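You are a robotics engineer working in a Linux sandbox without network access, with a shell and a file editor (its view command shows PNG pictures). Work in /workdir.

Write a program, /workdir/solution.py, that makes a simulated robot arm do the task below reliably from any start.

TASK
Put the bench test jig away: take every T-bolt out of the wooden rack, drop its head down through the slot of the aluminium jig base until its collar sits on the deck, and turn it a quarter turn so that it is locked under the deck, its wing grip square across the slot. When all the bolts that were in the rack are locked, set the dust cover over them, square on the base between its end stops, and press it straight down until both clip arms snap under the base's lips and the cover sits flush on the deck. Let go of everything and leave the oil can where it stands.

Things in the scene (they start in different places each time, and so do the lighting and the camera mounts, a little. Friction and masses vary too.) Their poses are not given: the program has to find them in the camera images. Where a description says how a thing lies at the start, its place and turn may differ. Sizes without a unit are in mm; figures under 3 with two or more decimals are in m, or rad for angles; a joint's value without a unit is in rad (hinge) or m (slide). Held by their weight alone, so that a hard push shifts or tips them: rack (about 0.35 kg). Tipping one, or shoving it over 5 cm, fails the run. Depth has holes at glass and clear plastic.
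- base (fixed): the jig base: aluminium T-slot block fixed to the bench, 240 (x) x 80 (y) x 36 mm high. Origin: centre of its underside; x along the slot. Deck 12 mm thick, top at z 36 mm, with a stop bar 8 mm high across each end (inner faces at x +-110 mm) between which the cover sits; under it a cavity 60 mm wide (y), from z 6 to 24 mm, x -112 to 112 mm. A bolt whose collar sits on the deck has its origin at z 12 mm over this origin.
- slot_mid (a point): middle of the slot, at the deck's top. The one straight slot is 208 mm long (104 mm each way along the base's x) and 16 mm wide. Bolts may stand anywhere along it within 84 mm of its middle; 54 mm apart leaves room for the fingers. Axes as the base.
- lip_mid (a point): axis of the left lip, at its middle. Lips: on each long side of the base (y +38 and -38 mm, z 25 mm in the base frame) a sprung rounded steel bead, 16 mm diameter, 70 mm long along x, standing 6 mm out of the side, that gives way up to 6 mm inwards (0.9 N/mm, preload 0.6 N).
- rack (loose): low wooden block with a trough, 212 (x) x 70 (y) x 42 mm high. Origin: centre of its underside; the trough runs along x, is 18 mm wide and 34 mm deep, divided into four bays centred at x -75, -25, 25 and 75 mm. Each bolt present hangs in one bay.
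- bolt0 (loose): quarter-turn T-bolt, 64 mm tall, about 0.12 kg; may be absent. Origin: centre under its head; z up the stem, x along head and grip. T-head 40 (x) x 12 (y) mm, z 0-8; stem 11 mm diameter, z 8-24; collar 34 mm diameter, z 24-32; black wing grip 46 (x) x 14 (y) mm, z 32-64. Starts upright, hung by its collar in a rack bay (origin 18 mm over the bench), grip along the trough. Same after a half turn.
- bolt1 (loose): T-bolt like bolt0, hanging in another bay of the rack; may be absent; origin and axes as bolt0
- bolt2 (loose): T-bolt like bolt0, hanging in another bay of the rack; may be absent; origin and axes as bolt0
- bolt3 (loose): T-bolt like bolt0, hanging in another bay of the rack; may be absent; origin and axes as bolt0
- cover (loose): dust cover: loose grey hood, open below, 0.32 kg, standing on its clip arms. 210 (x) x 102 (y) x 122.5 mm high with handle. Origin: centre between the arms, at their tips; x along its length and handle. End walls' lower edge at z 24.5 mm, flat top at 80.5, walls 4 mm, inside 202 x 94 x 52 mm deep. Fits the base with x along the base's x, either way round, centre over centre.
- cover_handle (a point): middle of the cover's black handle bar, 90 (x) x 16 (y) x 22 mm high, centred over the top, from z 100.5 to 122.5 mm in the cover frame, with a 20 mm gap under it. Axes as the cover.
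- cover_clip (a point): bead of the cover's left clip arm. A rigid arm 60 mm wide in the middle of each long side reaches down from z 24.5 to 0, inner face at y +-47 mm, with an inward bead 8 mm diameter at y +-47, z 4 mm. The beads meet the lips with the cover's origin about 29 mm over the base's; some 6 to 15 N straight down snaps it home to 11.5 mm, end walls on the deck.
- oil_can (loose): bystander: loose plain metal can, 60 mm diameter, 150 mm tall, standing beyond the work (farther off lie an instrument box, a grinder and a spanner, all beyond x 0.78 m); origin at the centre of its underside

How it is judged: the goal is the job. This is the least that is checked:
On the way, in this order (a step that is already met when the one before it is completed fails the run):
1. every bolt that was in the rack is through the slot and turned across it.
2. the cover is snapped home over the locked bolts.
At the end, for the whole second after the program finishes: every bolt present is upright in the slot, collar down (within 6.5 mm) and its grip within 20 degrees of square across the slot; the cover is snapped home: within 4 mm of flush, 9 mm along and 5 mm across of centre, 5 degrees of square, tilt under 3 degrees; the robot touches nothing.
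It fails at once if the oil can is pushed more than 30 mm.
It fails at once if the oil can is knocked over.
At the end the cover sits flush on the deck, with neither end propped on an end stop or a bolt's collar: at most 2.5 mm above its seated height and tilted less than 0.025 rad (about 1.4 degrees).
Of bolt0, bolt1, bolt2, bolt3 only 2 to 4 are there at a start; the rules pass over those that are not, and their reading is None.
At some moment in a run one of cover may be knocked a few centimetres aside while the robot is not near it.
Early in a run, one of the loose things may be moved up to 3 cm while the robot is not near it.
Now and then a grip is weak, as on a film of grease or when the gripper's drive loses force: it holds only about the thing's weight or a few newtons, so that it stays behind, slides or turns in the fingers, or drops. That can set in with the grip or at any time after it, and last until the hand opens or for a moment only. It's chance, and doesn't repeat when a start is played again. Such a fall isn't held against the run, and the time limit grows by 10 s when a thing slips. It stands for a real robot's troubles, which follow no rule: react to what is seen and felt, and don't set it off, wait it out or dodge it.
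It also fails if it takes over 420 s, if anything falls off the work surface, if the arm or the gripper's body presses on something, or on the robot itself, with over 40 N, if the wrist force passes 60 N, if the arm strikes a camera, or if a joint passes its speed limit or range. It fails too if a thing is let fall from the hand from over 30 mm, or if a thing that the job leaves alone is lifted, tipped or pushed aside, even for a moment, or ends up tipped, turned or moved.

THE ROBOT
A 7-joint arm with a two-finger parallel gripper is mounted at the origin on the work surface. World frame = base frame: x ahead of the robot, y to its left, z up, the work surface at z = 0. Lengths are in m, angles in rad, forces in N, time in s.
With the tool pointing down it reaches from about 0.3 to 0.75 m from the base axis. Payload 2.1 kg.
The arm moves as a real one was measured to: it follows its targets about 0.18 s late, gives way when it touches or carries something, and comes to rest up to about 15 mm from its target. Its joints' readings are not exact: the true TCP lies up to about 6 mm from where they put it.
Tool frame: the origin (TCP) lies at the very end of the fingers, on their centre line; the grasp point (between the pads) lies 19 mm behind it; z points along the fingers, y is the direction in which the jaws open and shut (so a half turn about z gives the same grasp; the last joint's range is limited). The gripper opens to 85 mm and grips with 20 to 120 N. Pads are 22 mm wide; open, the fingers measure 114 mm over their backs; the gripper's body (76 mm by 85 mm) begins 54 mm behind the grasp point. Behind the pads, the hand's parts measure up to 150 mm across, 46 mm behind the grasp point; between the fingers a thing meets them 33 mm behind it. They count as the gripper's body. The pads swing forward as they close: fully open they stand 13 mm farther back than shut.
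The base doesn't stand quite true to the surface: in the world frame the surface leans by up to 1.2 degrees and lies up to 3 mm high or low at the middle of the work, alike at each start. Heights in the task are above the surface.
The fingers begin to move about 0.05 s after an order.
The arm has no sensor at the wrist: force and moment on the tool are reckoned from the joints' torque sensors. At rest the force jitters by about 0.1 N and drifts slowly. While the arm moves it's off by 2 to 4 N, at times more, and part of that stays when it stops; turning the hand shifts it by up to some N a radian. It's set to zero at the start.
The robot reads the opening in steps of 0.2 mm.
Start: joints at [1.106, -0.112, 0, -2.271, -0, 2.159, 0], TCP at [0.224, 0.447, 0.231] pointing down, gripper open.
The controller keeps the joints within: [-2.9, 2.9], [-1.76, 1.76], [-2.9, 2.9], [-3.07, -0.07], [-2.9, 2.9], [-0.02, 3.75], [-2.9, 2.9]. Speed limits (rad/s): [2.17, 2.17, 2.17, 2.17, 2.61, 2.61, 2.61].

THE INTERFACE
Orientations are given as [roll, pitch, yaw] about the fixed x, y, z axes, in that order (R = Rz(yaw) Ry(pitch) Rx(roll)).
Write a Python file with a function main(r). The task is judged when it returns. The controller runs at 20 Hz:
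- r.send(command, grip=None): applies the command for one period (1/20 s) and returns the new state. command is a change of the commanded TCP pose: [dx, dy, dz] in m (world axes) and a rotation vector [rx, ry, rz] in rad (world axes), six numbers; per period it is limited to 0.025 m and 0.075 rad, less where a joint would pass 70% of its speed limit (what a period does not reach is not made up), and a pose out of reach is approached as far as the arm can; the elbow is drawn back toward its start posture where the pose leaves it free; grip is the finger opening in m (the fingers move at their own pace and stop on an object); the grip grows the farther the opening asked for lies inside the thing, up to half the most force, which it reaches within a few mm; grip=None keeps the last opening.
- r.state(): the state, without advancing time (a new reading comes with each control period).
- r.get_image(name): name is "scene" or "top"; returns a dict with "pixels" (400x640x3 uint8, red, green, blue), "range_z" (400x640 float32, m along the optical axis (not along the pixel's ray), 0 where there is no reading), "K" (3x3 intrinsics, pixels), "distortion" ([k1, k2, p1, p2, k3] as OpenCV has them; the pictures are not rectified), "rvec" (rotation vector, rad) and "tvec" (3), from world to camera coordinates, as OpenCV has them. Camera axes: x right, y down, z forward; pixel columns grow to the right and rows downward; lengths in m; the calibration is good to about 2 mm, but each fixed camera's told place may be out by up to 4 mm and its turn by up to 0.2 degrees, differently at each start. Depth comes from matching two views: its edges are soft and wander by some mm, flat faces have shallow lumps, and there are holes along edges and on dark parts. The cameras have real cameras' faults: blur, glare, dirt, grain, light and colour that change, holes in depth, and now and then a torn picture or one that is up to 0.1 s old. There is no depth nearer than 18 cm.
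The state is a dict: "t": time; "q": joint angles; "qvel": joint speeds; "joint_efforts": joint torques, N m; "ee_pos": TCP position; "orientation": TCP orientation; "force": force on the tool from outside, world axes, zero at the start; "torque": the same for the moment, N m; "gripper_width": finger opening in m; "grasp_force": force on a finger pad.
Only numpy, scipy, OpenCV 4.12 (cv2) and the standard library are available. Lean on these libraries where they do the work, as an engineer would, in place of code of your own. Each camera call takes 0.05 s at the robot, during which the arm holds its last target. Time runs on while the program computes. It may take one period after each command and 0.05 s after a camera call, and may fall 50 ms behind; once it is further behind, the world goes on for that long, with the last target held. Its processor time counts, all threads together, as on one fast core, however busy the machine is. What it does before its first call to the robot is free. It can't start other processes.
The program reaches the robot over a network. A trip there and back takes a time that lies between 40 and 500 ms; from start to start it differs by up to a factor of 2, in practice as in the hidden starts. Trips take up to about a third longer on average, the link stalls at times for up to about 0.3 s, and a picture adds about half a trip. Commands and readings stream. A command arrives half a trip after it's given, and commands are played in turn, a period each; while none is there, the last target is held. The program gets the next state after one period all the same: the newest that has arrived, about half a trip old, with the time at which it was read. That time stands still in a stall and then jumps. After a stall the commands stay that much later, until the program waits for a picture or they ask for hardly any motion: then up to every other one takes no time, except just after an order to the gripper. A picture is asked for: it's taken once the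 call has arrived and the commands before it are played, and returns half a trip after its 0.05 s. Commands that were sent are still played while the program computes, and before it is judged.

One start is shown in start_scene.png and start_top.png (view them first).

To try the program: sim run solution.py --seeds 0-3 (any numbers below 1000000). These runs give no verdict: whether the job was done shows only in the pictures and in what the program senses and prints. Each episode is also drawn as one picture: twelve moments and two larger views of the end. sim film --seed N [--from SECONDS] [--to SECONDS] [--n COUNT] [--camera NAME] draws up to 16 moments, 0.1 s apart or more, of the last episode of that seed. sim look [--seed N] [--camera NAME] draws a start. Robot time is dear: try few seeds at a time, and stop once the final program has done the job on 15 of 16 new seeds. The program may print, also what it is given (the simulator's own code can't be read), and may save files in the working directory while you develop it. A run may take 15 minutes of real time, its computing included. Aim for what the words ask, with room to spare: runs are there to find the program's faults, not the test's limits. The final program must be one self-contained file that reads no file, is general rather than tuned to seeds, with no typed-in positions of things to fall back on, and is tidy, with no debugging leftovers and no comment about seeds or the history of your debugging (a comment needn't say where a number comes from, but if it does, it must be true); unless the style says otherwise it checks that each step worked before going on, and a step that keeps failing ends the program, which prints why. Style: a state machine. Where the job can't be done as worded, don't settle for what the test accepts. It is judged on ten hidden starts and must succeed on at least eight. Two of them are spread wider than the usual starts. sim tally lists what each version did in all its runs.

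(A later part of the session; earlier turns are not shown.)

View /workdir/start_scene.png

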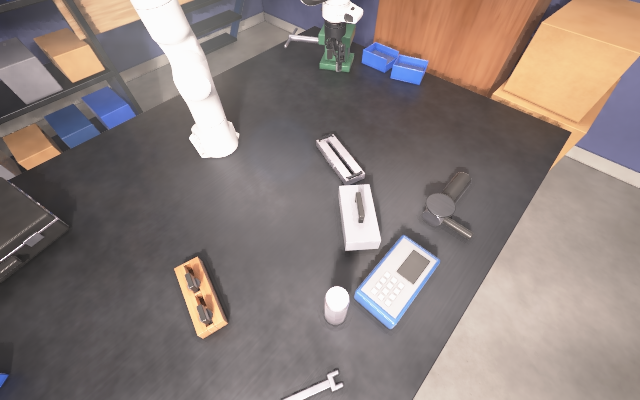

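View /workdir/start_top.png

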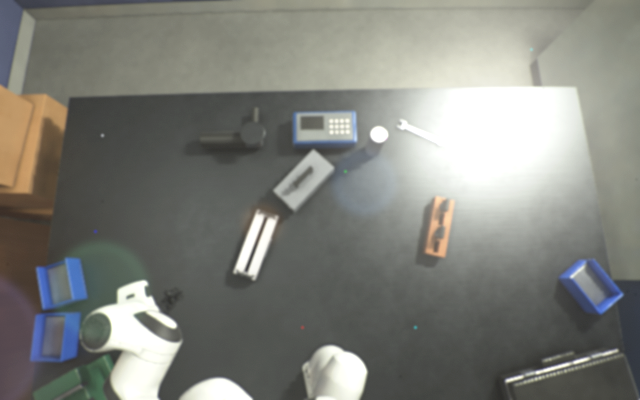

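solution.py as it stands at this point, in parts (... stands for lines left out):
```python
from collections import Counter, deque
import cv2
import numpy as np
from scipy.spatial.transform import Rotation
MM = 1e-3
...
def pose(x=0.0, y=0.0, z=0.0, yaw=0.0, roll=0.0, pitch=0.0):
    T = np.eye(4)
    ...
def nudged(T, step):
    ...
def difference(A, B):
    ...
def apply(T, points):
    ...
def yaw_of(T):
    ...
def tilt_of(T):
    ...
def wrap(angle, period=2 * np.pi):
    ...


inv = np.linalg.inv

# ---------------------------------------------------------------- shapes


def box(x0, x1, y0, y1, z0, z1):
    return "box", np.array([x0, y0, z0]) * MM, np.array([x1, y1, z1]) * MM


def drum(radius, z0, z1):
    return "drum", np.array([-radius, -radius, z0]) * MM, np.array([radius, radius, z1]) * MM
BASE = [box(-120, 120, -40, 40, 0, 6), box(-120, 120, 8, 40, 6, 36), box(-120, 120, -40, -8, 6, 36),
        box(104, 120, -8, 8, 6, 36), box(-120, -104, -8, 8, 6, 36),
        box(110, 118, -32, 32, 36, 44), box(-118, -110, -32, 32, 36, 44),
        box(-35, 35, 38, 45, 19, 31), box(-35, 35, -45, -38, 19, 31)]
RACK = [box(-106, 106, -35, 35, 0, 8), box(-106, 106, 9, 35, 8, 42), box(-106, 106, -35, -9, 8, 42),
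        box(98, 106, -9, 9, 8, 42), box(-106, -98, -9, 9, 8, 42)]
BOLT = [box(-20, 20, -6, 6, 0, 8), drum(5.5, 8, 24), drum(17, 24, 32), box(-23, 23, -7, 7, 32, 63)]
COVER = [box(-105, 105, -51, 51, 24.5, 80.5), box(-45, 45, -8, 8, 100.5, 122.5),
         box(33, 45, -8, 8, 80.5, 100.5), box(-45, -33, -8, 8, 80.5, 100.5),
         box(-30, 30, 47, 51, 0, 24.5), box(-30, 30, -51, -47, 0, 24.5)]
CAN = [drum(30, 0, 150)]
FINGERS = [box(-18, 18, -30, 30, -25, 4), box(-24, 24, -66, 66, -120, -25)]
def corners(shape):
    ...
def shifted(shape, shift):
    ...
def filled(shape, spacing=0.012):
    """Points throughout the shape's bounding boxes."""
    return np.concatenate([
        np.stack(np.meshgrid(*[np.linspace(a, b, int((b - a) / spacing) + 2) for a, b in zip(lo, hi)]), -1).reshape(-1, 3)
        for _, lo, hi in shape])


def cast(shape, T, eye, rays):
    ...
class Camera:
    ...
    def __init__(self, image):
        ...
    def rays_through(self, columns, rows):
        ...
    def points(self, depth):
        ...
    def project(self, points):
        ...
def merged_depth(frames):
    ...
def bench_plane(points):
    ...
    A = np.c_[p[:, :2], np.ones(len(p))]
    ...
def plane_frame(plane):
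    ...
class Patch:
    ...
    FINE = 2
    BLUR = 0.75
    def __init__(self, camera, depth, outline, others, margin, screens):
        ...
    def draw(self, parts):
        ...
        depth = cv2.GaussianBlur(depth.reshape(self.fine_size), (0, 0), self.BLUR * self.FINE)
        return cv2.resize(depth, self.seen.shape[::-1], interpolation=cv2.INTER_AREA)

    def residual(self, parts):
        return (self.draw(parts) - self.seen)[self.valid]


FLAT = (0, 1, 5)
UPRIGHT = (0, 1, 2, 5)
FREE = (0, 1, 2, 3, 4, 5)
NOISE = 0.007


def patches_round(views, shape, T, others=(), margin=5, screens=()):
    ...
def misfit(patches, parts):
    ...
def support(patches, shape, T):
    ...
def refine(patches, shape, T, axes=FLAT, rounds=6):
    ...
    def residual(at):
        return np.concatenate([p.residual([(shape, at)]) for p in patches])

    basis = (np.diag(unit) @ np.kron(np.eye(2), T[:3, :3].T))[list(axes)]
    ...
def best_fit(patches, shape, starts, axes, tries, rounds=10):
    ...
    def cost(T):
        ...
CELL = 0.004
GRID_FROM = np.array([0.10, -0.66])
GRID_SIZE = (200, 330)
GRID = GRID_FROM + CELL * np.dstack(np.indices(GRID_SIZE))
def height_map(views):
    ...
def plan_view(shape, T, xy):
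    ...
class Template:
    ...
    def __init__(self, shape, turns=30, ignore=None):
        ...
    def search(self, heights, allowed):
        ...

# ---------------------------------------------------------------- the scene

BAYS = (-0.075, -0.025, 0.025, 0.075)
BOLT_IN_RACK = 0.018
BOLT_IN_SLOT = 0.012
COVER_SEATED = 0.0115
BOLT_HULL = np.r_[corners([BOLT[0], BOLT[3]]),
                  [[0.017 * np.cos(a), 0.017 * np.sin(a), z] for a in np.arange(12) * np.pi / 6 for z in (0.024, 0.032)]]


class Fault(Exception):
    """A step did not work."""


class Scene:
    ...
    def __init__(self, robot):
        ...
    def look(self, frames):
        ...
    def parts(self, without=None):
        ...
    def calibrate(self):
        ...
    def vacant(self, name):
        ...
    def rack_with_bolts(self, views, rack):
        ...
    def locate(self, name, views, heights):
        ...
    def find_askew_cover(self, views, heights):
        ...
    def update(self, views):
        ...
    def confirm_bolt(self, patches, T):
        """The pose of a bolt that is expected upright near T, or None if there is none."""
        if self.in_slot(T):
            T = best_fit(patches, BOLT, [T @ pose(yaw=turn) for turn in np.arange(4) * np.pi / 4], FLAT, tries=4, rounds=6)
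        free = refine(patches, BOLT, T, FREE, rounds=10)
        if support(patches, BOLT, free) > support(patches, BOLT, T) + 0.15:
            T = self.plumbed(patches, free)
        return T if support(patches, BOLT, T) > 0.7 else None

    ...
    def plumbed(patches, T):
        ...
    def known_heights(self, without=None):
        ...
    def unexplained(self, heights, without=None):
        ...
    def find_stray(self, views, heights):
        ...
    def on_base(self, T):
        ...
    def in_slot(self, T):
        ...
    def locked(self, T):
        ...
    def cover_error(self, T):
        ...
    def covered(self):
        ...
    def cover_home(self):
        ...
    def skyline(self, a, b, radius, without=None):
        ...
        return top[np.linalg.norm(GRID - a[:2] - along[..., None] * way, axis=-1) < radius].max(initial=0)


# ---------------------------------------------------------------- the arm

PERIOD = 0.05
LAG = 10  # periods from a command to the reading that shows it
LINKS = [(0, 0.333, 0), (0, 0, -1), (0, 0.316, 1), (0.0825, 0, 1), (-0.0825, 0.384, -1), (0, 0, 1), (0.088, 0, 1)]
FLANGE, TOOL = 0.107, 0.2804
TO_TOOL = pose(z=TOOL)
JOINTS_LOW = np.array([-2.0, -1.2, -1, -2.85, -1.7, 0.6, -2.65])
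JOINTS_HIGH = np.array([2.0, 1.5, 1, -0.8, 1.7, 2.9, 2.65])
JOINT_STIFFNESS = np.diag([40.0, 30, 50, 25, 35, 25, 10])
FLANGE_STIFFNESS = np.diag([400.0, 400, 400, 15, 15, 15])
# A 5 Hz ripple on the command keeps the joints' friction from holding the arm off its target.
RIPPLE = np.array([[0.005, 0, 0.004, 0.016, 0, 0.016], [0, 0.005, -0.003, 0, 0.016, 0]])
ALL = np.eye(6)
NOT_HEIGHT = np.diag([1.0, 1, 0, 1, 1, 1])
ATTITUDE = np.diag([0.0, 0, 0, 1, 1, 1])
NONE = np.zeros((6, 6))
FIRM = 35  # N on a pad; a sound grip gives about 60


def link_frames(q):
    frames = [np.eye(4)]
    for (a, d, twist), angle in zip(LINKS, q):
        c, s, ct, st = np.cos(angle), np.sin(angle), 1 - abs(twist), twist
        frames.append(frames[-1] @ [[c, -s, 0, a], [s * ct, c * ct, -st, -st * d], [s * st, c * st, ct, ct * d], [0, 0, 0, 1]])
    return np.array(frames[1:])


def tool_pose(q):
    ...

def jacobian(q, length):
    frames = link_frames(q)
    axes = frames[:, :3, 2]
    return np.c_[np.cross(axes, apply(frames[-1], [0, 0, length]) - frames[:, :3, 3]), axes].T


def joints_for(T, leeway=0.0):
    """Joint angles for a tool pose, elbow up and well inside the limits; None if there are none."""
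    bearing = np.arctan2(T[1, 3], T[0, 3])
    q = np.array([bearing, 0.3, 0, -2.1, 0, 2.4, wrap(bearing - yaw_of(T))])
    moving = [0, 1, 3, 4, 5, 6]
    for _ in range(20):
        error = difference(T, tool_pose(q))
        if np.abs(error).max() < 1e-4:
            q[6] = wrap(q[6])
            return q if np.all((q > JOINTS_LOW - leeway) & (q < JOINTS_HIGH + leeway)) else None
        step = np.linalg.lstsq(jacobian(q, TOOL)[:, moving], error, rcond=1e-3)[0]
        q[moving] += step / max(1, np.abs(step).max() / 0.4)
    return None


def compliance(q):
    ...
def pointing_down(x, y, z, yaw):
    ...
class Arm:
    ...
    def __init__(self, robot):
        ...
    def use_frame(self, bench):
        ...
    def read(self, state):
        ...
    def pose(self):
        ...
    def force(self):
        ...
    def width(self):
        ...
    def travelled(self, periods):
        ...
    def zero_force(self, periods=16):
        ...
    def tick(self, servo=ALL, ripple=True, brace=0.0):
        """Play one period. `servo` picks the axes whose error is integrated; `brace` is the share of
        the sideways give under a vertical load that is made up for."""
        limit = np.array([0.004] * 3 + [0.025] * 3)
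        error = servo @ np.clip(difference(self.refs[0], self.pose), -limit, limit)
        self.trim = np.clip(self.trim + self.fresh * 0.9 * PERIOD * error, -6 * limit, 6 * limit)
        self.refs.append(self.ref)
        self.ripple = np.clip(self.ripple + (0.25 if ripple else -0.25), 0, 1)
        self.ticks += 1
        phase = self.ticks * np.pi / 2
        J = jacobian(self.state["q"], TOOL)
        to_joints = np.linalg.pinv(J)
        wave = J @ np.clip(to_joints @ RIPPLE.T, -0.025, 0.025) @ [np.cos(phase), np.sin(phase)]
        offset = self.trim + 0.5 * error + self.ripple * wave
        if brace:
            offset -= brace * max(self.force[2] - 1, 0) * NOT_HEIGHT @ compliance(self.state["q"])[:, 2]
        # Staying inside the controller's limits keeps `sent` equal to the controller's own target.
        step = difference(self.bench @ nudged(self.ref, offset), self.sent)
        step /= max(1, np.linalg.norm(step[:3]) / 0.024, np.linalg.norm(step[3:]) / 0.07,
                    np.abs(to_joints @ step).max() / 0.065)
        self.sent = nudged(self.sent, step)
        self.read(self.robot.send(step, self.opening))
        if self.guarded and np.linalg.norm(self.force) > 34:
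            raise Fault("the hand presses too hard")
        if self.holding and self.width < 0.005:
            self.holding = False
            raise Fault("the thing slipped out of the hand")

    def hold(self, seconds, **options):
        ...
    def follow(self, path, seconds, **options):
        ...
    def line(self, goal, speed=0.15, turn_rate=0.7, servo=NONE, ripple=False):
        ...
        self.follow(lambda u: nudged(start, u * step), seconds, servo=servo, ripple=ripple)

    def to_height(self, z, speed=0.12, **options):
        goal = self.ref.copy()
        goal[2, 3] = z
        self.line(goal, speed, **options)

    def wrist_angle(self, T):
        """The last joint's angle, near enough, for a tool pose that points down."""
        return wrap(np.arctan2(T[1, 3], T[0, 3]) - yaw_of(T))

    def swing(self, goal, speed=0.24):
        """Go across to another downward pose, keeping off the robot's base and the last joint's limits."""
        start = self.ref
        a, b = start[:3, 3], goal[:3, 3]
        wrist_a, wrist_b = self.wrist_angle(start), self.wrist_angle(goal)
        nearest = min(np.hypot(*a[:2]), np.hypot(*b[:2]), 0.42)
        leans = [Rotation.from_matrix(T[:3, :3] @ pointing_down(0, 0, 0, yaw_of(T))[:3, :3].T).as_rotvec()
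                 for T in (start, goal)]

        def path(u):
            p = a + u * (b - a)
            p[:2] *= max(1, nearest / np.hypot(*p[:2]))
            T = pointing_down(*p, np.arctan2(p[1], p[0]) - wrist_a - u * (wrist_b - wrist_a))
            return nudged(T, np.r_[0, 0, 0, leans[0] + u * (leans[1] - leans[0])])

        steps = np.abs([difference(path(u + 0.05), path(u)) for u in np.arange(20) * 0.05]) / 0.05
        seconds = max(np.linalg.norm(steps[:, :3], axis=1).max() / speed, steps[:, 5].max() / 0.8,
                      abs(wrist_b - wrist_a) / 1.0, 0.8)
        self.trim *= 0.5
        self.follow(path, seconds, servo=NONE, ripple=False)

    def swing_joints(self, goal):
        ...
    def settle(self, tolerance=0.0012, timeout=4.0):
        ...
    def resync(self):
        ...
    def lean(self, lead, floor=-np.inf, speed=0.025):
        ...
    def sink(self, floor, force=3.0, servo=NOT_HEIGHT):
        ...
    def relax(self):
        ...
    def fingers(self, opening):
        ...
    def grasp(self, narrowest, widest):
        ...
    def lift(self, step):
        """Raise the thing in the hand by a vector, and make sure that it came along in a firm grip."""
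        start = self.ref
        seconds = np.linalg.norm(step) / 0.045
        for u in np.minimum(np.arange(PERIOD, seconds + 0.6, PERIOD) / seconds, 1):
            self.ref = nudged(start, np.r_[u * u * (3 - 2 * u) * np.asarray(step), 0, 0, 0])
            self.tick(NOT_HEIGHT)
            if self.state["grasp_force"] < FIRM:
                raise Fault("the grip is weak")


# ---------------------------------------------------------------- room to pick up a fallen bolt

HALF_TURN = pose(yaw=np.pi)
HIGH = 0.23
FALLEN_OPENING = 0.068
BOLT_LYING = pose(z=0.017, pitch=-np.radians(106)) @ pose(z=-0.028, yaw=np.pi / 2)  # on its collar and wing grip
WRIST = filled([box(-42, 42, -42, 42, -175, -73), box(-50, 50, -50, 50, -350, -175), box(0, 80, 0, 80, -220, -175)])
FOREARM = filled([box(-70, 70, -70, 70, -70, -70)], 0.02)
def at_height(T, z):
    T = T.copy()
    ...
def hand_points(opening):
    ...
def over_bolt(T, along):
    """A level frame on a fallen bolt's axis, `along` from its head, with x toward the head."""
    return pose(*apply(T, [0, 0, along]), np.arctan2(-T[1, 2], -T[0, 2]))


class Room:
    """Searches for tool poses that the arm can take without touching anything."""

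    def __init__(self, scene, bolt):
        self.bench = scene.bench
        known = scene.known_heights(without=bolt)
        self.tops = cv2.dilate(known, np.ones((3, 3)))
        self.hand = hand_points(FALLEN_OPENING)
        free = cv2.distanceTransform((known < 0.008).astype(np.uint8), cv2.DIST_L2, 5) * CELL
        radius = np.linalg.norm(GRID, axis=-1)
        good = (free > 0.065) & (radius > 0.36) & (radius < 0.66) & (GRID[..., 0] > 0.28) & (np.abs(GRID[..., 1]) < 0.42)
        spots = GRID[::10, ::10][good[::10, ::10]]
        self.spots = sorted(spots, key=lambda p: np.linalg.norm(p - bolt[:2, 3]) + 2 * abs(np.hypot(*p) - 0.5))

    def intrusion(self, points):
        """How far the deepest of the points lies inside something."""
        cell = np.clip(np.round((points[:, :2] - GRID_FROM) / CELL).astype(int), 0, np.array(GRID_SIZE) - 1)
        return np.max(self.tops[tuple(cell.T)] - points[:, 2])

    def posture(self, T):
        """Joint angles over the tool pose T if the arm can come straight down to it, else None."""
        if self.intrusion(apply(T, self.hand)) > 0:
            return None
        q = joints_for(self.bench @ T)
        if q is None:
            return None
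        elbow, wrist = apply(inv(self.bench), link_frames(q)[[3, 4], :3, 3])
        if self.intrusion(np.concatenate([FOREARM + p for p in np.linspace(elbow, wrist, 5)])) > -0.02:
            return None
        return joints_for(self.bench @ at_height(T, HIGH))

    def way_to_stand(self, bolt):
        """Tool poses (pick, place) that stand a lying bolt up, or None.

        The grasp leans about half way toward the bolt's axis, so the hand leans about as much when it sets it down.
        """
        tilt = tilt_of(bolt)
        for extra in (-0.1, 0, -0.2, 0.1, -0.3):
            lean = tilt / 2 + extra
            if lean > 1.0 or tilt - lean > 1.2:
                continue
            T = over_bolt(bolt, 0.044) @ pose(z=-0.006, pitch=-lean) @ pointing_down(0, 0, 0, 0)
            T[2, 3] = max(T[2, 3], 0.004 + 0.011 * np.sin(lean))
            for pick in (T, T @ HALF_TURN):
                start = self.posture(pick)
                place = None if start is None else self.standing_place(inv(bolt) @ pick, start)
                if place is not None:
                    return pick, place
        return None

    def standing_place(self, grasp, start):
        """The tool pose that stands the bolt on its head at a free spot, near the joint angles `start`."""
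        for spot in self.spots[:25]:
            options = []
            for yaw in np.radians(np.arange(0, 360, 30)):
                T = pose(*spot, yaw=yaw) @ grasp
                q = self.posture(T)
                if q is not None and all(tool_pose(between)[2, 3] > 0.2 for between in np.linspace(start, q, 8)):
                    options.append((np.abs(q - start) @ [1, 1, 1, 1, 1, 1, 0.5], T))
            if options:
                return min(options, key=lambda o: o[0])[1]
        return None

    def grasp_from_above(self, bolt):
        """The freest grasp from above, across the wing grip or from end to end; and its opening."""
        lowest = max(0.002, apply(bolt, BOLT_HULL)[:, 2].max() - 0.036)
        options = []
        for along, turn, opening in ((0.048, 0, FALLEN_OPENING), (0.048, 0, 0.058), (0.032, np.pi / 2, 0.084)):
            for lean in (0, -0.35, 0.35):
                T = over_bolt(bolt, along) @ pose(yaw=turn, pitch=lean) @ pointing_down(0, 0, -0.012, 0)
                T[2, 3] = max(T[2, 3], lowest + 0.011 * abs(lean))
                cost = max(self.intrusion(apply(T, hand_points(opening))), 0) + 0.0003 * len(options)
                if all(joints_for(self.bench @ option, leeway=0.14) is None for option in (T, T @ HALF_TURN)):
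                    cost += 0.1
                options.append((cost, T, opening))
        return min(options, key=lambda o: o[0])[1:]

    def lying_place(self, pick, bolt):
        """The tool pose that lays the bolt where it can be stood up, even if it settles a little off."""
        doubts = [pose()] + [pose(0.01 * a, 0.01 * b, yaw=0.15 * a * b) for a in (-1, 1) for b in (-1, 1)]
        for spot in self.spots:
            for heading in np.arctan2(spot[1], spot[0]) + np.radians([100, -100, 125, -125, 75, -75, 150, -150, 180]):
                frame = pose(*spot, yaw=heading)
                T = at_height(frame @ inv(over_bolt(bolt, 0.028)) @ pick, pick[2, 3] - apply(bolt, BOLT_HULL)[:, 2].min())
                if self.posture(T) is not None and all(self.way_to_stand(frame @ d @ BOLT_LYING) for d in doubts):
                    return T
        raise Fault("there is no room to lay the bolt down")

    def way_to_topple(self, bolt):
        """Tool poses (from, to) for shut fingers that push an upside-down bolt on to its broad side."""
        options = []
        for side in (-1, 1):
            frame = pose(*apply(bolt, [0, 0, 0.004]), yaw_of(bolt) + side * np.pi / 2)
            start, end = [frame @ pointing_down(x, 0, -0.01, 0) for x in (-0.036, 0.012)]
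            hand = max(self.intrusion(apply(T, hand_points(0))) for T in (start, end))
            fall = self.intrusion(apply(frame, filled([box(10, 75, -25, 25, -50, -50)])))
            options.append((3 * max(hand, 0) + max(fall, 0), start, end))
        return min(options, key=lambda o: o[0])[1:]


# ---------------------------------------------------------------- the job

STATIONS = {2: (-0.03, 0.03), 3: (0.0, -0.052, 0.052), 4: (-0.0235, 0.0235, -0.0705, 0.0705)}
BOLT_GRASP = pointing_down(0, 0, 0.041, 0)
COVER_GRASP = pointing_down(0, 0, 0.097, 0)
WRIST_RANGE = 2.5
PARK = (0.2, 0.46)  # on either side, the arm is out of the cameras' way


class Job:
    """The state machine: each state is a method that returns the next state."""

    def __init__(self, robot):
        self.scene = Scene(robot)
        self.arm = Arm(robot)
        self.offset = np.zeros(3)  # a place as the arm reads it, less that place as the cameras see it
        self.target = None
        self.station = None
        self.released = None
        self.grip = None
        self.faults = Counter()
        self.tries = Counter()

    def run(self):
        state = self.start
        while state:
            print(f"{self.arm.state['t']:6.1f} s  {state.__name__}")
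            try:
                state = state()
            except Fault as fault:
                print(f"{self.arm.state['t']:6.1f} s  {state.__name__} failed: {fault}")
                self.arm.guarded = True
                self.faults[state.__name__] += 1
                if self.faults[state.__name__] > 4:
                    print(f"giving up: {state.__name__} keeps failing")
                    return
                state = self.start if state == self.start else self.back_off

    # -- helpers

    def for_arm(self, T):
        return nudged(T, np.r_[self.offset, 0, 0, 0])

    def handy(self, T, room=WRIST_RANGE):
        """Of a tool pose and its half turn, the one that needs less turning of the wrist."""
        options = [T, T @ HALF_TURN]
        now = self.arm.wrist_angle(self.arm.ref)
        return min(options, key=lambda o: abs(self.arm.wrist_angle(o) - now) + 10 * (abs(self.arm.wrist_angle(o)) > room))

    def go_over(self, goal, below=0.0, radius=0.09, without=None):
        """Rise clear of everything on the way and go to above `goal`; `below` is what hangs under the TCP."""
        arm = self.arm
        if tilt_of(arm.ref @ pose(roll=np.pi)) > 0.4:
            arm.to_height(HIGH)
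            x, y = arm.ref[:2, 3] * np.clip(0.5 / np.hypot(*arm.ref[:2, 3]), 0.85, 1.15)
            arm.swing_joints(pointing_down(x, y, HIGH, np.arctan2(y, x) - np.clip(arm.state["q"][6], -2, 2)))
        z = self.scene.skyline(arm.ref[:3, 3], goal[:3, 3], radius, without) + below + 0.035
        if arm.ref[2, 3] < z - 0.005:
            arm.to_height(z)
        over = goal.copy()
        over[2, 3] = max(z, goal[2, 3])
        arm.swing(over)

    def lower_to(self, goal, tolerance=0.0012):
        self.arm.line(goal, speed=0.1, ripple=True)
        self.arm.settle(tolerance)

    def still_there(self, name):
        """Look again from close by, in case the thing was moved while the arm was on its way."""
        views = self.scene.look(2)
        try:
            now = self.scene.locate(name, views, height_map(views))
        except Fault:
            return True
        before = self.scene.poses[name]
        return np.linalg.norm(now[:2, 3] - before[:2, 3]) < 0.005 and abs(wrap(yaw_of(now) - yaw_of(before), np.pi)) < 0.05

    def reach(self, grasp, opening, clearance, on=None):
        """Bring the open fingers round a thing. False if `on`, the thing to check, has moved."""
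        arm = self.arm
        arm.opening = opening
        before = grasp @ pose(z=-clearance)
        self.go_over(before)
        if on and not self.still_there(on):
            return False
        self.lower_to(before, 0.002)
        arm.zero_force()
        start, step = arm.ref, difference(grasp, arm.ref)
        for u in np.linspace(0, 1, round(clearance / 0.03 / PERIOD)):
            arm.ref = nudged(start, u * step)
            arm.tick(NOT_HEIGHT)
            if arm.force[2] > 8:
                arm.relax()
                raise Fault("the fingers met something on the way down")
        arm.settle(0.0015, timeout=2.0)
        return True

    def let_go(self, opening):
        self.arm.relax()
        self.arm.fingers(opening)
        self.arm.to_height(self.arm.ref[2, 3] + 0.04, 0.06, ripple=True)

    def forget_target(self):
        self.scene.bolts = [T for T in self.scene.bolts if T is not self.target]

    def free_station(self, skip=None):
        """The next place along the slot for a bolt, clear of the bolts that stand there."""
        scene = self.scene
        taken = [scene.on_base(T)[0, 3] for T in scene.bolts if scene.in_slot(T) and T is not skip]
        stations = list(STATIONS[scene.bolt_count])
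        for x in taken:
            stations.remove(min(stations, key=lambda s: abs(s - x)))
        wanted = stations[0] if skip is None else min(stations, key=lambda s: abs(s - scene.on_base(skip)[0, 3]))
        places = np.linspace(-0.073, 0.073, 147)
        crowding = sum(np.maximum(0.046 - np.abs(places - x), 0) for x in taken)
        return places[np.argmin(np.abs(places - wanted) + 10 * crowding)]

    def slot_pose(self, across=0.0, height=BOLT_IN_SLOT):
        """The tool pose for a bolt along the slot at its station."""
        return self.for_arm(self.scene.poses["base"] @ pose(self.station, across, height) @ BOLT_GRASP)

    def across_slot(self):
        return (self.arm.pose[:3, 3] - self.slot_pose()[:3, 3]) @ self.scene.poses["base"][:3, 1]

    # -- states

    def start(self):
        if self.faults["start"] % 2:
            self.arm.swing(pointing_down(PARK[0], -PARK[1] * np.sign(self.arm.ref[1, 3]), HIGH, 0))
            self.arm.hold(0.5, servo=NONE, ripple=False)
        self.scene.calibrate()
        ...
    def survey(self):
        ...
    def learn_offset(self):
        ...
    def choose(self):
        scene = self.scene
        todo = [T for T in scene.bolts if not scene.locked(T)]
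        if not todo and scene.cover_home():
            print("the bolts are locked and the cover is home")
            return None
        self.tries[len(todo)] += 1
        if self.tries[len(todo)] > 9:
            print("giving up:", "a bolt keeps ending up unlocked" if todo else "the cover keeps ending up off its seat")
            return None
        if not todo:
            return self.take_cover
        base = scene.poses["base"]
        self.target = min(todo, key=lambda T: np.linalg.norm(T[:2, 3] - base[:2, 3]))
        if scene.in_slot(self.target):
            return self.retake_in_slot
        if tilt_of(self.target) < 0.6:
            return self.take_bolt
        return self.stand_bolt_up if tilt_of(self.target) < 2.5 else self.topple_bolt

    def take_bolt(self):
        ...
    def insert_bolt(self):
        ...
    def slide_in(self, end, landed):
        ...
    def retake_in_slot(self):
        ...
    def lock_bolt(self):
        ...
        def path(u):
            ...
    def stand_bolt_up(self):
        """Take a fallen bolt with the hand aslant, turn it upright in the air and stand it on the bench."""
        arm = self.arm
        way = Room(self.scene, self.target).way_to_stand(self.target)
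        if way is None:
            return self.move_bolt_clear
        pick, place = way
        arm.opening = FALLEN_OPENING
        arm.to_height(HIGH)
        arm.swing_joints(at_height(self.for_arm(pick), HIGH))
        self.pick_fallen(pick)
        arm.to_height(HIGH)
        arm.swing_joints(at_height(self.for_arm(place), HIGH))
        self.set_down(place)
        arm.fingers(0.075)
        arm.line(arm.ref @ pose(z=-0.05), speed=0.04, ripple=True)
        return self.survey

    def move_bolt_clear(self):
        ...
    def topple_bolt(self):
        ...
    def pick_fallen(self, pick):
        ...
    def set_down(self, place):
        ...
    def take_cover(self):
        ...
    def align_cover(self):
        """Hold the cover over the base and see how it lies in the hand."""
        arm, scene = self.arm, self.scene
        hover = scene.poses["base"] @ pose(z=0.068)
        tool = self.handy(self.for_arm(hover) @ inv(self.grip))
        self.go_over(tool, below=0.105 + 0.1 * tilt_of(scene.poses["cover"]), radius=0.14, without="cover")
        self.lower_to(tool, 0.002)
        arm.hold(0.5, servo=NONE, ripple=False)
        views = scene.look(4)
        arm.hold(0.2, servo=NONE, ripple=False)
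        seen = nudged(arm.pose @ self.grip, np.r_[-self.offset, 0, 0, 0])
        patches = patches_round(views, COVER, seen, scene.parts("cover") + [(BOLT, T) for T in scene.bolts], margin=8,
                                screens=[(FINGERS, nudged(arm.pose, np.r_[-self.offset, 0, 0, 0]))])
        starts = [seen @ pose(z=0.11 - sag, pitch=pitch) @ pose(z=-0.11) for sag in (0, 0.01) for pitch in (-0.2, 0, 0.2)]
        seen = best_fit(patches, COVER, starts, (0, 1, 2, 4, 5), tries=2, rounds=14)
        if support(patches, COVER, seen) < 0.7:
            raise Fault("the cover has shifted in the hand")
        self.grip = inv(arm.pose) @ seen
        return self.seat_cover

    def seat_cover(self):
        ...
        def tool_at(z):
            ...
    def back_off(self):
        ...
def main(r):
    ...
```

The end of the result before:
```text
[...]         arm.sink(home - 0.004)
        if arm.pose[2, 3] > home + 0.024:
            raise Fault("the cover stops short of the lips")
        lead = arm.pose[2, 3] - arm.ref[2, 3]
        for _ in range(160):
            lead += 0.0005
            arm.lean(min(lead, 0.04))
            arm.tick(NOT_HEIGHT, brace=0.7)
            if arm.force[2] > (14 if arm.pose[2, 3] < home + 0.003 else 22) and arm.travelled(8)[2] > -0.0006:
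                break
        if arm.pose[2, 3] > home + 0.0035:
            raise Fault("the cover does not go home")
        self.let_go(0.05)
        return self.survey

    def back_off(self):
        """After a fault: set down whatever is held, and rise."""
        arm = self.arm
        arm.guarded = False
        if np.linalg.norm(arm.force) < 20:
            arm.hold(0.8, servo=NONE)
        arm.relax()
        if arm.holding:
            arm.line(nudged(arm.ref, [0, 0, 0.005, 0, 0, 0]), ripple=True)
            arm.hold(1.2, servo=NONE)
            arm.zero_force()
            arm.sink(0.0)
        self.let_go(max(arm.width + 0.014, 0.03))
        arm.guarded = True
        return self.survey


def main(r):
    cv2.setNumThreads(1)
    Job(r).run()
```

```bash
cd /workdir; python3 - <<'E'
def rep(s,a,b):
    assert s.count(a)==1,(s.count(a),a); return s.replace(a,b)
s=open('solution.py').read()
s='''"""Lock the T-bolts into the jig base and snap the dust cover over them.

Scene  finds things by drawing their shapes into both depth cameras and fitting the poses.
Arm    moves the soft, sticky arm in closed loop and feels for contact.
Room   plans the grasps that stand a fallen bolt up again.
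Job    is the state machine. After every piece of work, and after every fault, it surveys
       the bench and chooses the next step from what it sees.
"""
'''+s
s=rep(s,'''                raise Fault("the grip is weak")
''','''                raise Fault("the grip is weak")
        if np.linalg.norm(difference(self.ref, self.pose)[:3]) > 0.024:
            self.relax()
            raise Fault("the thing is stuck")
''')
s=rep(s,"RIPPLE.T, -0.025, 0.025)","RIPPLE.T, -0.03, 0.03)")
s=rep(s,'''            print("the bolts are locked and the cover is home")
''','''            self.report()
''')
s=rep(s,'''    # -- states
''','''    def report(self):
        scene = self.scene
        for local in map(scene.on_base, scene.bolts):
            skew = np.degrees(wrap(yaw_of(local) - np.pi / 2, np.pi))
            print(f"bolt locked at {local[0, 3] / MM:.0f} mm along the slot, {skew:.0f} degrees off square")
        error = scene.cover_error(scene.poses["cover"])
        print("cover home, off by", np.round(error[:3] / MM, 1), "mm and", np.round(np.degrees(error[3:]), 1), "degrees")

    # -- states
''')
s=rep(s,"        arm.to_height(HIGH)\n        arm.swing_joints(at_height(self.for_arm(pick), HIGH))","        arm.swing_joints(at_height(self.for_arm(pick), HIGH))")
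s=rep(s,'''    return np.concatenate([
        np.stack(np.meshgrid(*[np.linspace(a, b, int((b - a) / spacing) + 2) for a, b in zip(lo, hi)]), -1).reshape(-1, 3)
        for _, lo, hi in shape])
''','''    grids = [np.meshgrid(*[np.linspace(a, b, int((b - a) / spacing) + 2) for a, b in zip(lo, hi)])
             for _, lo, hi in shape]
    return np.concatenate([np.stack(grid, -1).reshape(-1, 3) for grid in grids])
''')
s=rep(s,'''BOLT_HULL = np.r_[corners([BOLT[0], BOLT[3]]),
                  [[0.017 * np.cos(a), 0.017 * np.sin(a), z] for a in np.arange(12) * np.pi / 6 for z in (0.024, 0.032)]]
''','''COLLAR_RIM = [[0.017 * np.cos(a), 0.017 * np.sin(a), z] for a in np.arange(12) * np.pi / 6 for z in (0.024, 0.032)]
BOLT_HULL = np.r_[corners([BOLT[0], BOLT[3]]), COLLAR_RIM]
''')
s=rep(s,'''            T = best_fit(patches, BOLT, [T @ pose(yaw=turn) for turn in np.arange(4) * np.pi / 4], FLAT, tries=4, rounds=6)
''','''            starts = [T @ pose(yaw=turn) for turn in np.arange(4) * np.pi / 4]
            T = best_fit(patches, BOLT, starts, FLAT, tries=4, rounds=6)
''')
s=rep(s,'''        frames.append(frames[-1] @ [[c, -s, 0, a], [s * ct, c * ct, -st, -st * d], [s * st, c * st, ct, ct * d], [0, 0, 0, 1]])
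''','''        link = [[c, -s, 0, a], [s * ct, c * ct, -st, -st * d], [s * st, c * st, ct, ct * d], [0, 0, 0, 1]]
        frames.append(frames[-1] @ link)
''')
s=rep(s,'''        good = (free > 0.065) & (radius > 0.36) & (radius < 0.66) & (GRID[..., 0] > 0.28) & (np.abs(GRID[..., 1]) < 0.42)
''','''        good = (free > 0.065) & (radius > 0.36) & (radius < 0.66)
        good &= (GRID[..., 0] > 0.28) & (np.abs(GRID[..., 1]) < 0.42)
''')
s=rep(s,'''                T = at_height(frame @ inv(over_bolt(bolt, 0.028)) @ pick, pick[2, 3] - apply(bolt, BOLT_HULL)[:, 2].min())
''','''                T = at_height(frame @ inv(over_bolt(bolt, 0.028)) @ pick, height)
''')
s=rep(s,"        doubts = [pose()]","        height = pick[2, 3] - apply(bolt, BOLT_HULL)[:, 2].min()\n        doubts = [pose()]")
s=rep(s,'''        options = [T, T @ HALF_TURN]
        now = self.arm.wrist_angle(self.arm.ref)
        return min(options, key=lambda o: abs(self.arm.wrist_angle(o) - now) + 10 * (abs(self.arm.wrist_angle(o)) > room))
''','''        now = wrist_angle(self.arm.ref)
        return min((T, T @ HALF_TURN), key=lambda o: abs(wrist_angle(o) - now) + 10 * (abs(wrist_angle(o)) > room))
''')
s=rep(s,'''    def wrist_angle(self, T):
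        """The last joint's angle, near enough, for a tool pose that points down."""
        return wrap(np.arctan2(T[1, 3], T[0, 3]) - yaw_of(T))

''','')
s=rep(s,'''def joints_for(''','''def wrist_angle(T):
    """The last joint's angle, near enough, for a tool pose that points down."""
    return wrap(np.arctan2(T[1, 3], T[0, 3]) - yaw_of(T))


def joints_for(''')
s=s.replace("self.wrist_angle(","wrist_angle(").replace("arm.wrist_angle(","wrist_angle(")
s=rep(s,'''    bearing = np.arctan2(T[1, 3], T[0, 3])
    q = np.array([bearing, 0.3, 0, -2.1, 0, 2.4, wrap(bearing - yaw_of(T))])
''','''    q = np.array([np.arctan2(T[1, 3], T[0, 3]), 0.3, 0, -2.1, 0, 2.4, wrist_angle(T)])
''')
s=rep(s,'''        return np.linalg.norm(now[:2, 3] - before[:2, 3]) < 0.005 and abs(wrap(yaw_of(now) - yaw_of(before), np.pi)) < 0.05
''','''        turned = abs(wrap(yaw_of(now) - yaw_of(before), np.pi))
        return np.linalg.norm(now[:2, 3] - before[:2, 3]) < 0.005 and turned < 0.05
''')
s=rep(s,'''        starts = [seen @ pose(z=0.11 - sag, pitch=pitch) @ pose(z=-0.11) for sag in (0, 0.01) for pitch in (-0.2, 0, 0.2)]
''','''        starts = [seen @ pose(z=0.11 - sag, pitch=pitch) @ pose(z=-0.11)
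                  for sag in (0, 0.01) for pitch in (-0.2, 0, 0.2)]
''')
s=rep(s,'''        print("cover home, off by", np.round(error[:3] / MM, 1), "mm and", np.round(np.degrees(error[3:]), 1), "degrees")
''','''        print(f"cover home, off by {np.round(error[:3] / MM, 1)} mm and {np.round(np.degrees(error[3:]), 1)} degrees")
''')
s=rep(s,"LINKS = [(0, 0.333","# Modified Denavit-Hartenberg rows: length, offset, twist in quarter turns.\nLINKS = [(0, 0.333")
s=rep(s,"JOINTS_LOW =","# The range that planned postures keep to.\nJOINTS_LOW =")
s=rep(s,"ALL = np.eye(6)","# Choices of the axes that are held in closed loop.\nALL = np.eye(6)")
s=rep(s,"FLAT = (0, 1, 5)","# Choices of the axes (x, y, z, roll, pitch, yaw) that a fit may change.\nFLAT = (0, 1, 5)")
s=rep(s,"STATIONS = {","# Places along the slot for each number of bolts. The inner ones come first: they show the\n# cameras' offset from the arm before a bolt goes near the cover's end walls.\nSTATIONS = {")
s=rep(s,"def box(x0","# A shape is a list of boxes and upright drums, given in mm.\n\n\ndef box(x0")
s=s.replace("shapes\n\n\n# A shape","shapes\n# A shape")
open('solution.py','w').write(s)
E
cat > dev/build.sh <<'E'
cd /workdir
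cat solution.py dev/hook.py > dev/rec.py
cat dev/rec.py dev/drop.py > dev/recdrop.py
E
sh dev/build.sh; awk 'length>120{print FNR": "length}' solution.py; python3 -m pyflakes solution.py 2>&1 | head; wc -l solution.py
cat > dev/sum.sh <<'E'
grep -E 'seed [0-9]+:|peaks|failed|giving|bolt locked|cover home|Trace|Error|stand_|topple|move_|retake| bolts' $1 | sed 's/(forces smoothed.*limit)//'
E
sim run solution.py --seeds 100-107 > data/o2.txt; sh dev/sum.sh data/o2.txt
```

```text
1442 solution.py
seed 100: ran (138.35 s, 9.41 s of it while the program computed)
  peaks : {'wrist_N': 12.41, 'joint_speed': 0.48}
    3 bolts
    bolt locked at 1 mm along the slot, -3 degrees off square
    bolt locked at -50 mm along the slot, 3 degrees off square
    bolt locked at 51 mm along the slot, 6 degrees off square
    cover home, off by [ 3.2  0.6 -0.3] mm and [ 0.4 -0.  -0.2] degrees
seed 101: ran (137.2 s, 7.64 s of it while the program computed)
  peaks : {'wrist_N': 14.91, 'joint_speed': 0.45}
    2 bolts
    bolt locked at -30 mm along the slot, 5 degrees off square
    bolt locked at 30 mm along the slot, 1 degrees off square
    cover home, off by [ 2.6  0.3 -0.2] mm and [-0.1 -0.3  0.3] degrees
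seed 102: ran (147.05 s, 9.07 s of it while the program computed)
  peaks : {'wrist_N': 15.4, 'joint_speed': 0.44}
    3 bolts
    bolt locked at 4 mm along the slot, -3 degrees off square
    bolt locked at -51 mm along the slot, 0 degrees off square
    bolt locked at 54 mm along the slot, 1 degrees off square
    cover home, off by [ 1.7 -0.8 -0.1] mm and [-0.1 -0.3  0.5] degrees
seed 103: ran (147.19 s, 9.87 s of it while the program computed)
  peaks : {'wrist_N': 13.78, 'joint_speed': 0.45}
    3 bolts
    bolt locked at -1 mm along the slot, -2 degrees off square
    bolt locked at -54 mm along the slot, -1 degrees off square
    bolt locked at 51 mm along the slot, -3 degrees off square
    cover home, off by [ 0.4  0.5 -0.9] mm and [ 0.3  0.2 -0.1] degrees
seed 104: ran (160.42 s, 9.47 s of it while the program computed)
  peaks : {'wrist_N': 15.91, 'joint_speed': 0.44}
    3 bolts
    bolt locked at -2 mm along the slot, 2 degrees off square
    bolt locked at -52 mm along the slot, -2 degrees off square
    bolt locked at 53 mm along the slot, -3 degrees off square
    cover home, off by [ 2.7 -0.2 -0.4] mm and [-0.1 -0.1  0.3] degrees
seed 105: ran (148.59 s, 9.22 s of it while the program computed)
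  peaks : {'wrist_N': 13.58, 'joint_speed': 0.45}
    3 bolts
    bolt locked at 5 mm along the slot, -1 degrees off square
    bolt locked at -51 mm along the slot, 1 degrees off square
    bolt locked at 54 mm along the slot, -4 degrees off square
    cover home, off by [ 0.7 -0.6  0.1] mm and [-0.5 -0.1 -0.1] degrees
seed 106: ran (145.71 s, 9.24 s of it while the program computed)
  peaks : {'wrist_N': 13.63, 'joint_speed': 0.45}
    3 bolts
    bolt locked at -1 mm along the slot, 1 degrees off square
    bolt locked at -52 mm along the slot, 1 degrees off square
    bolt locked at 52 mm along the slot, 2 degrees off square
    cover home, off by [ 3.   0.4 -0.5] mm and [ 0.4  0.  -0.2] degrees
seed 107: ran (158.62 s, 9.57 s of it while the program computed)
  peaks : {'wrist_N': 15.04, 'joint_speed': 0.52}
    3 bolts
    bolt locked at 0 mm along the slot, 4 degrees off square
    bolt locked at -52 mm along the slot, -4 degrees off square
    bolt locked at 53 mm along the slot, 0 degrees off square
    cover home, off by [ 1.1 -0.7 -0.2] mm and [-0.3  0.  -0.7] degrees
```

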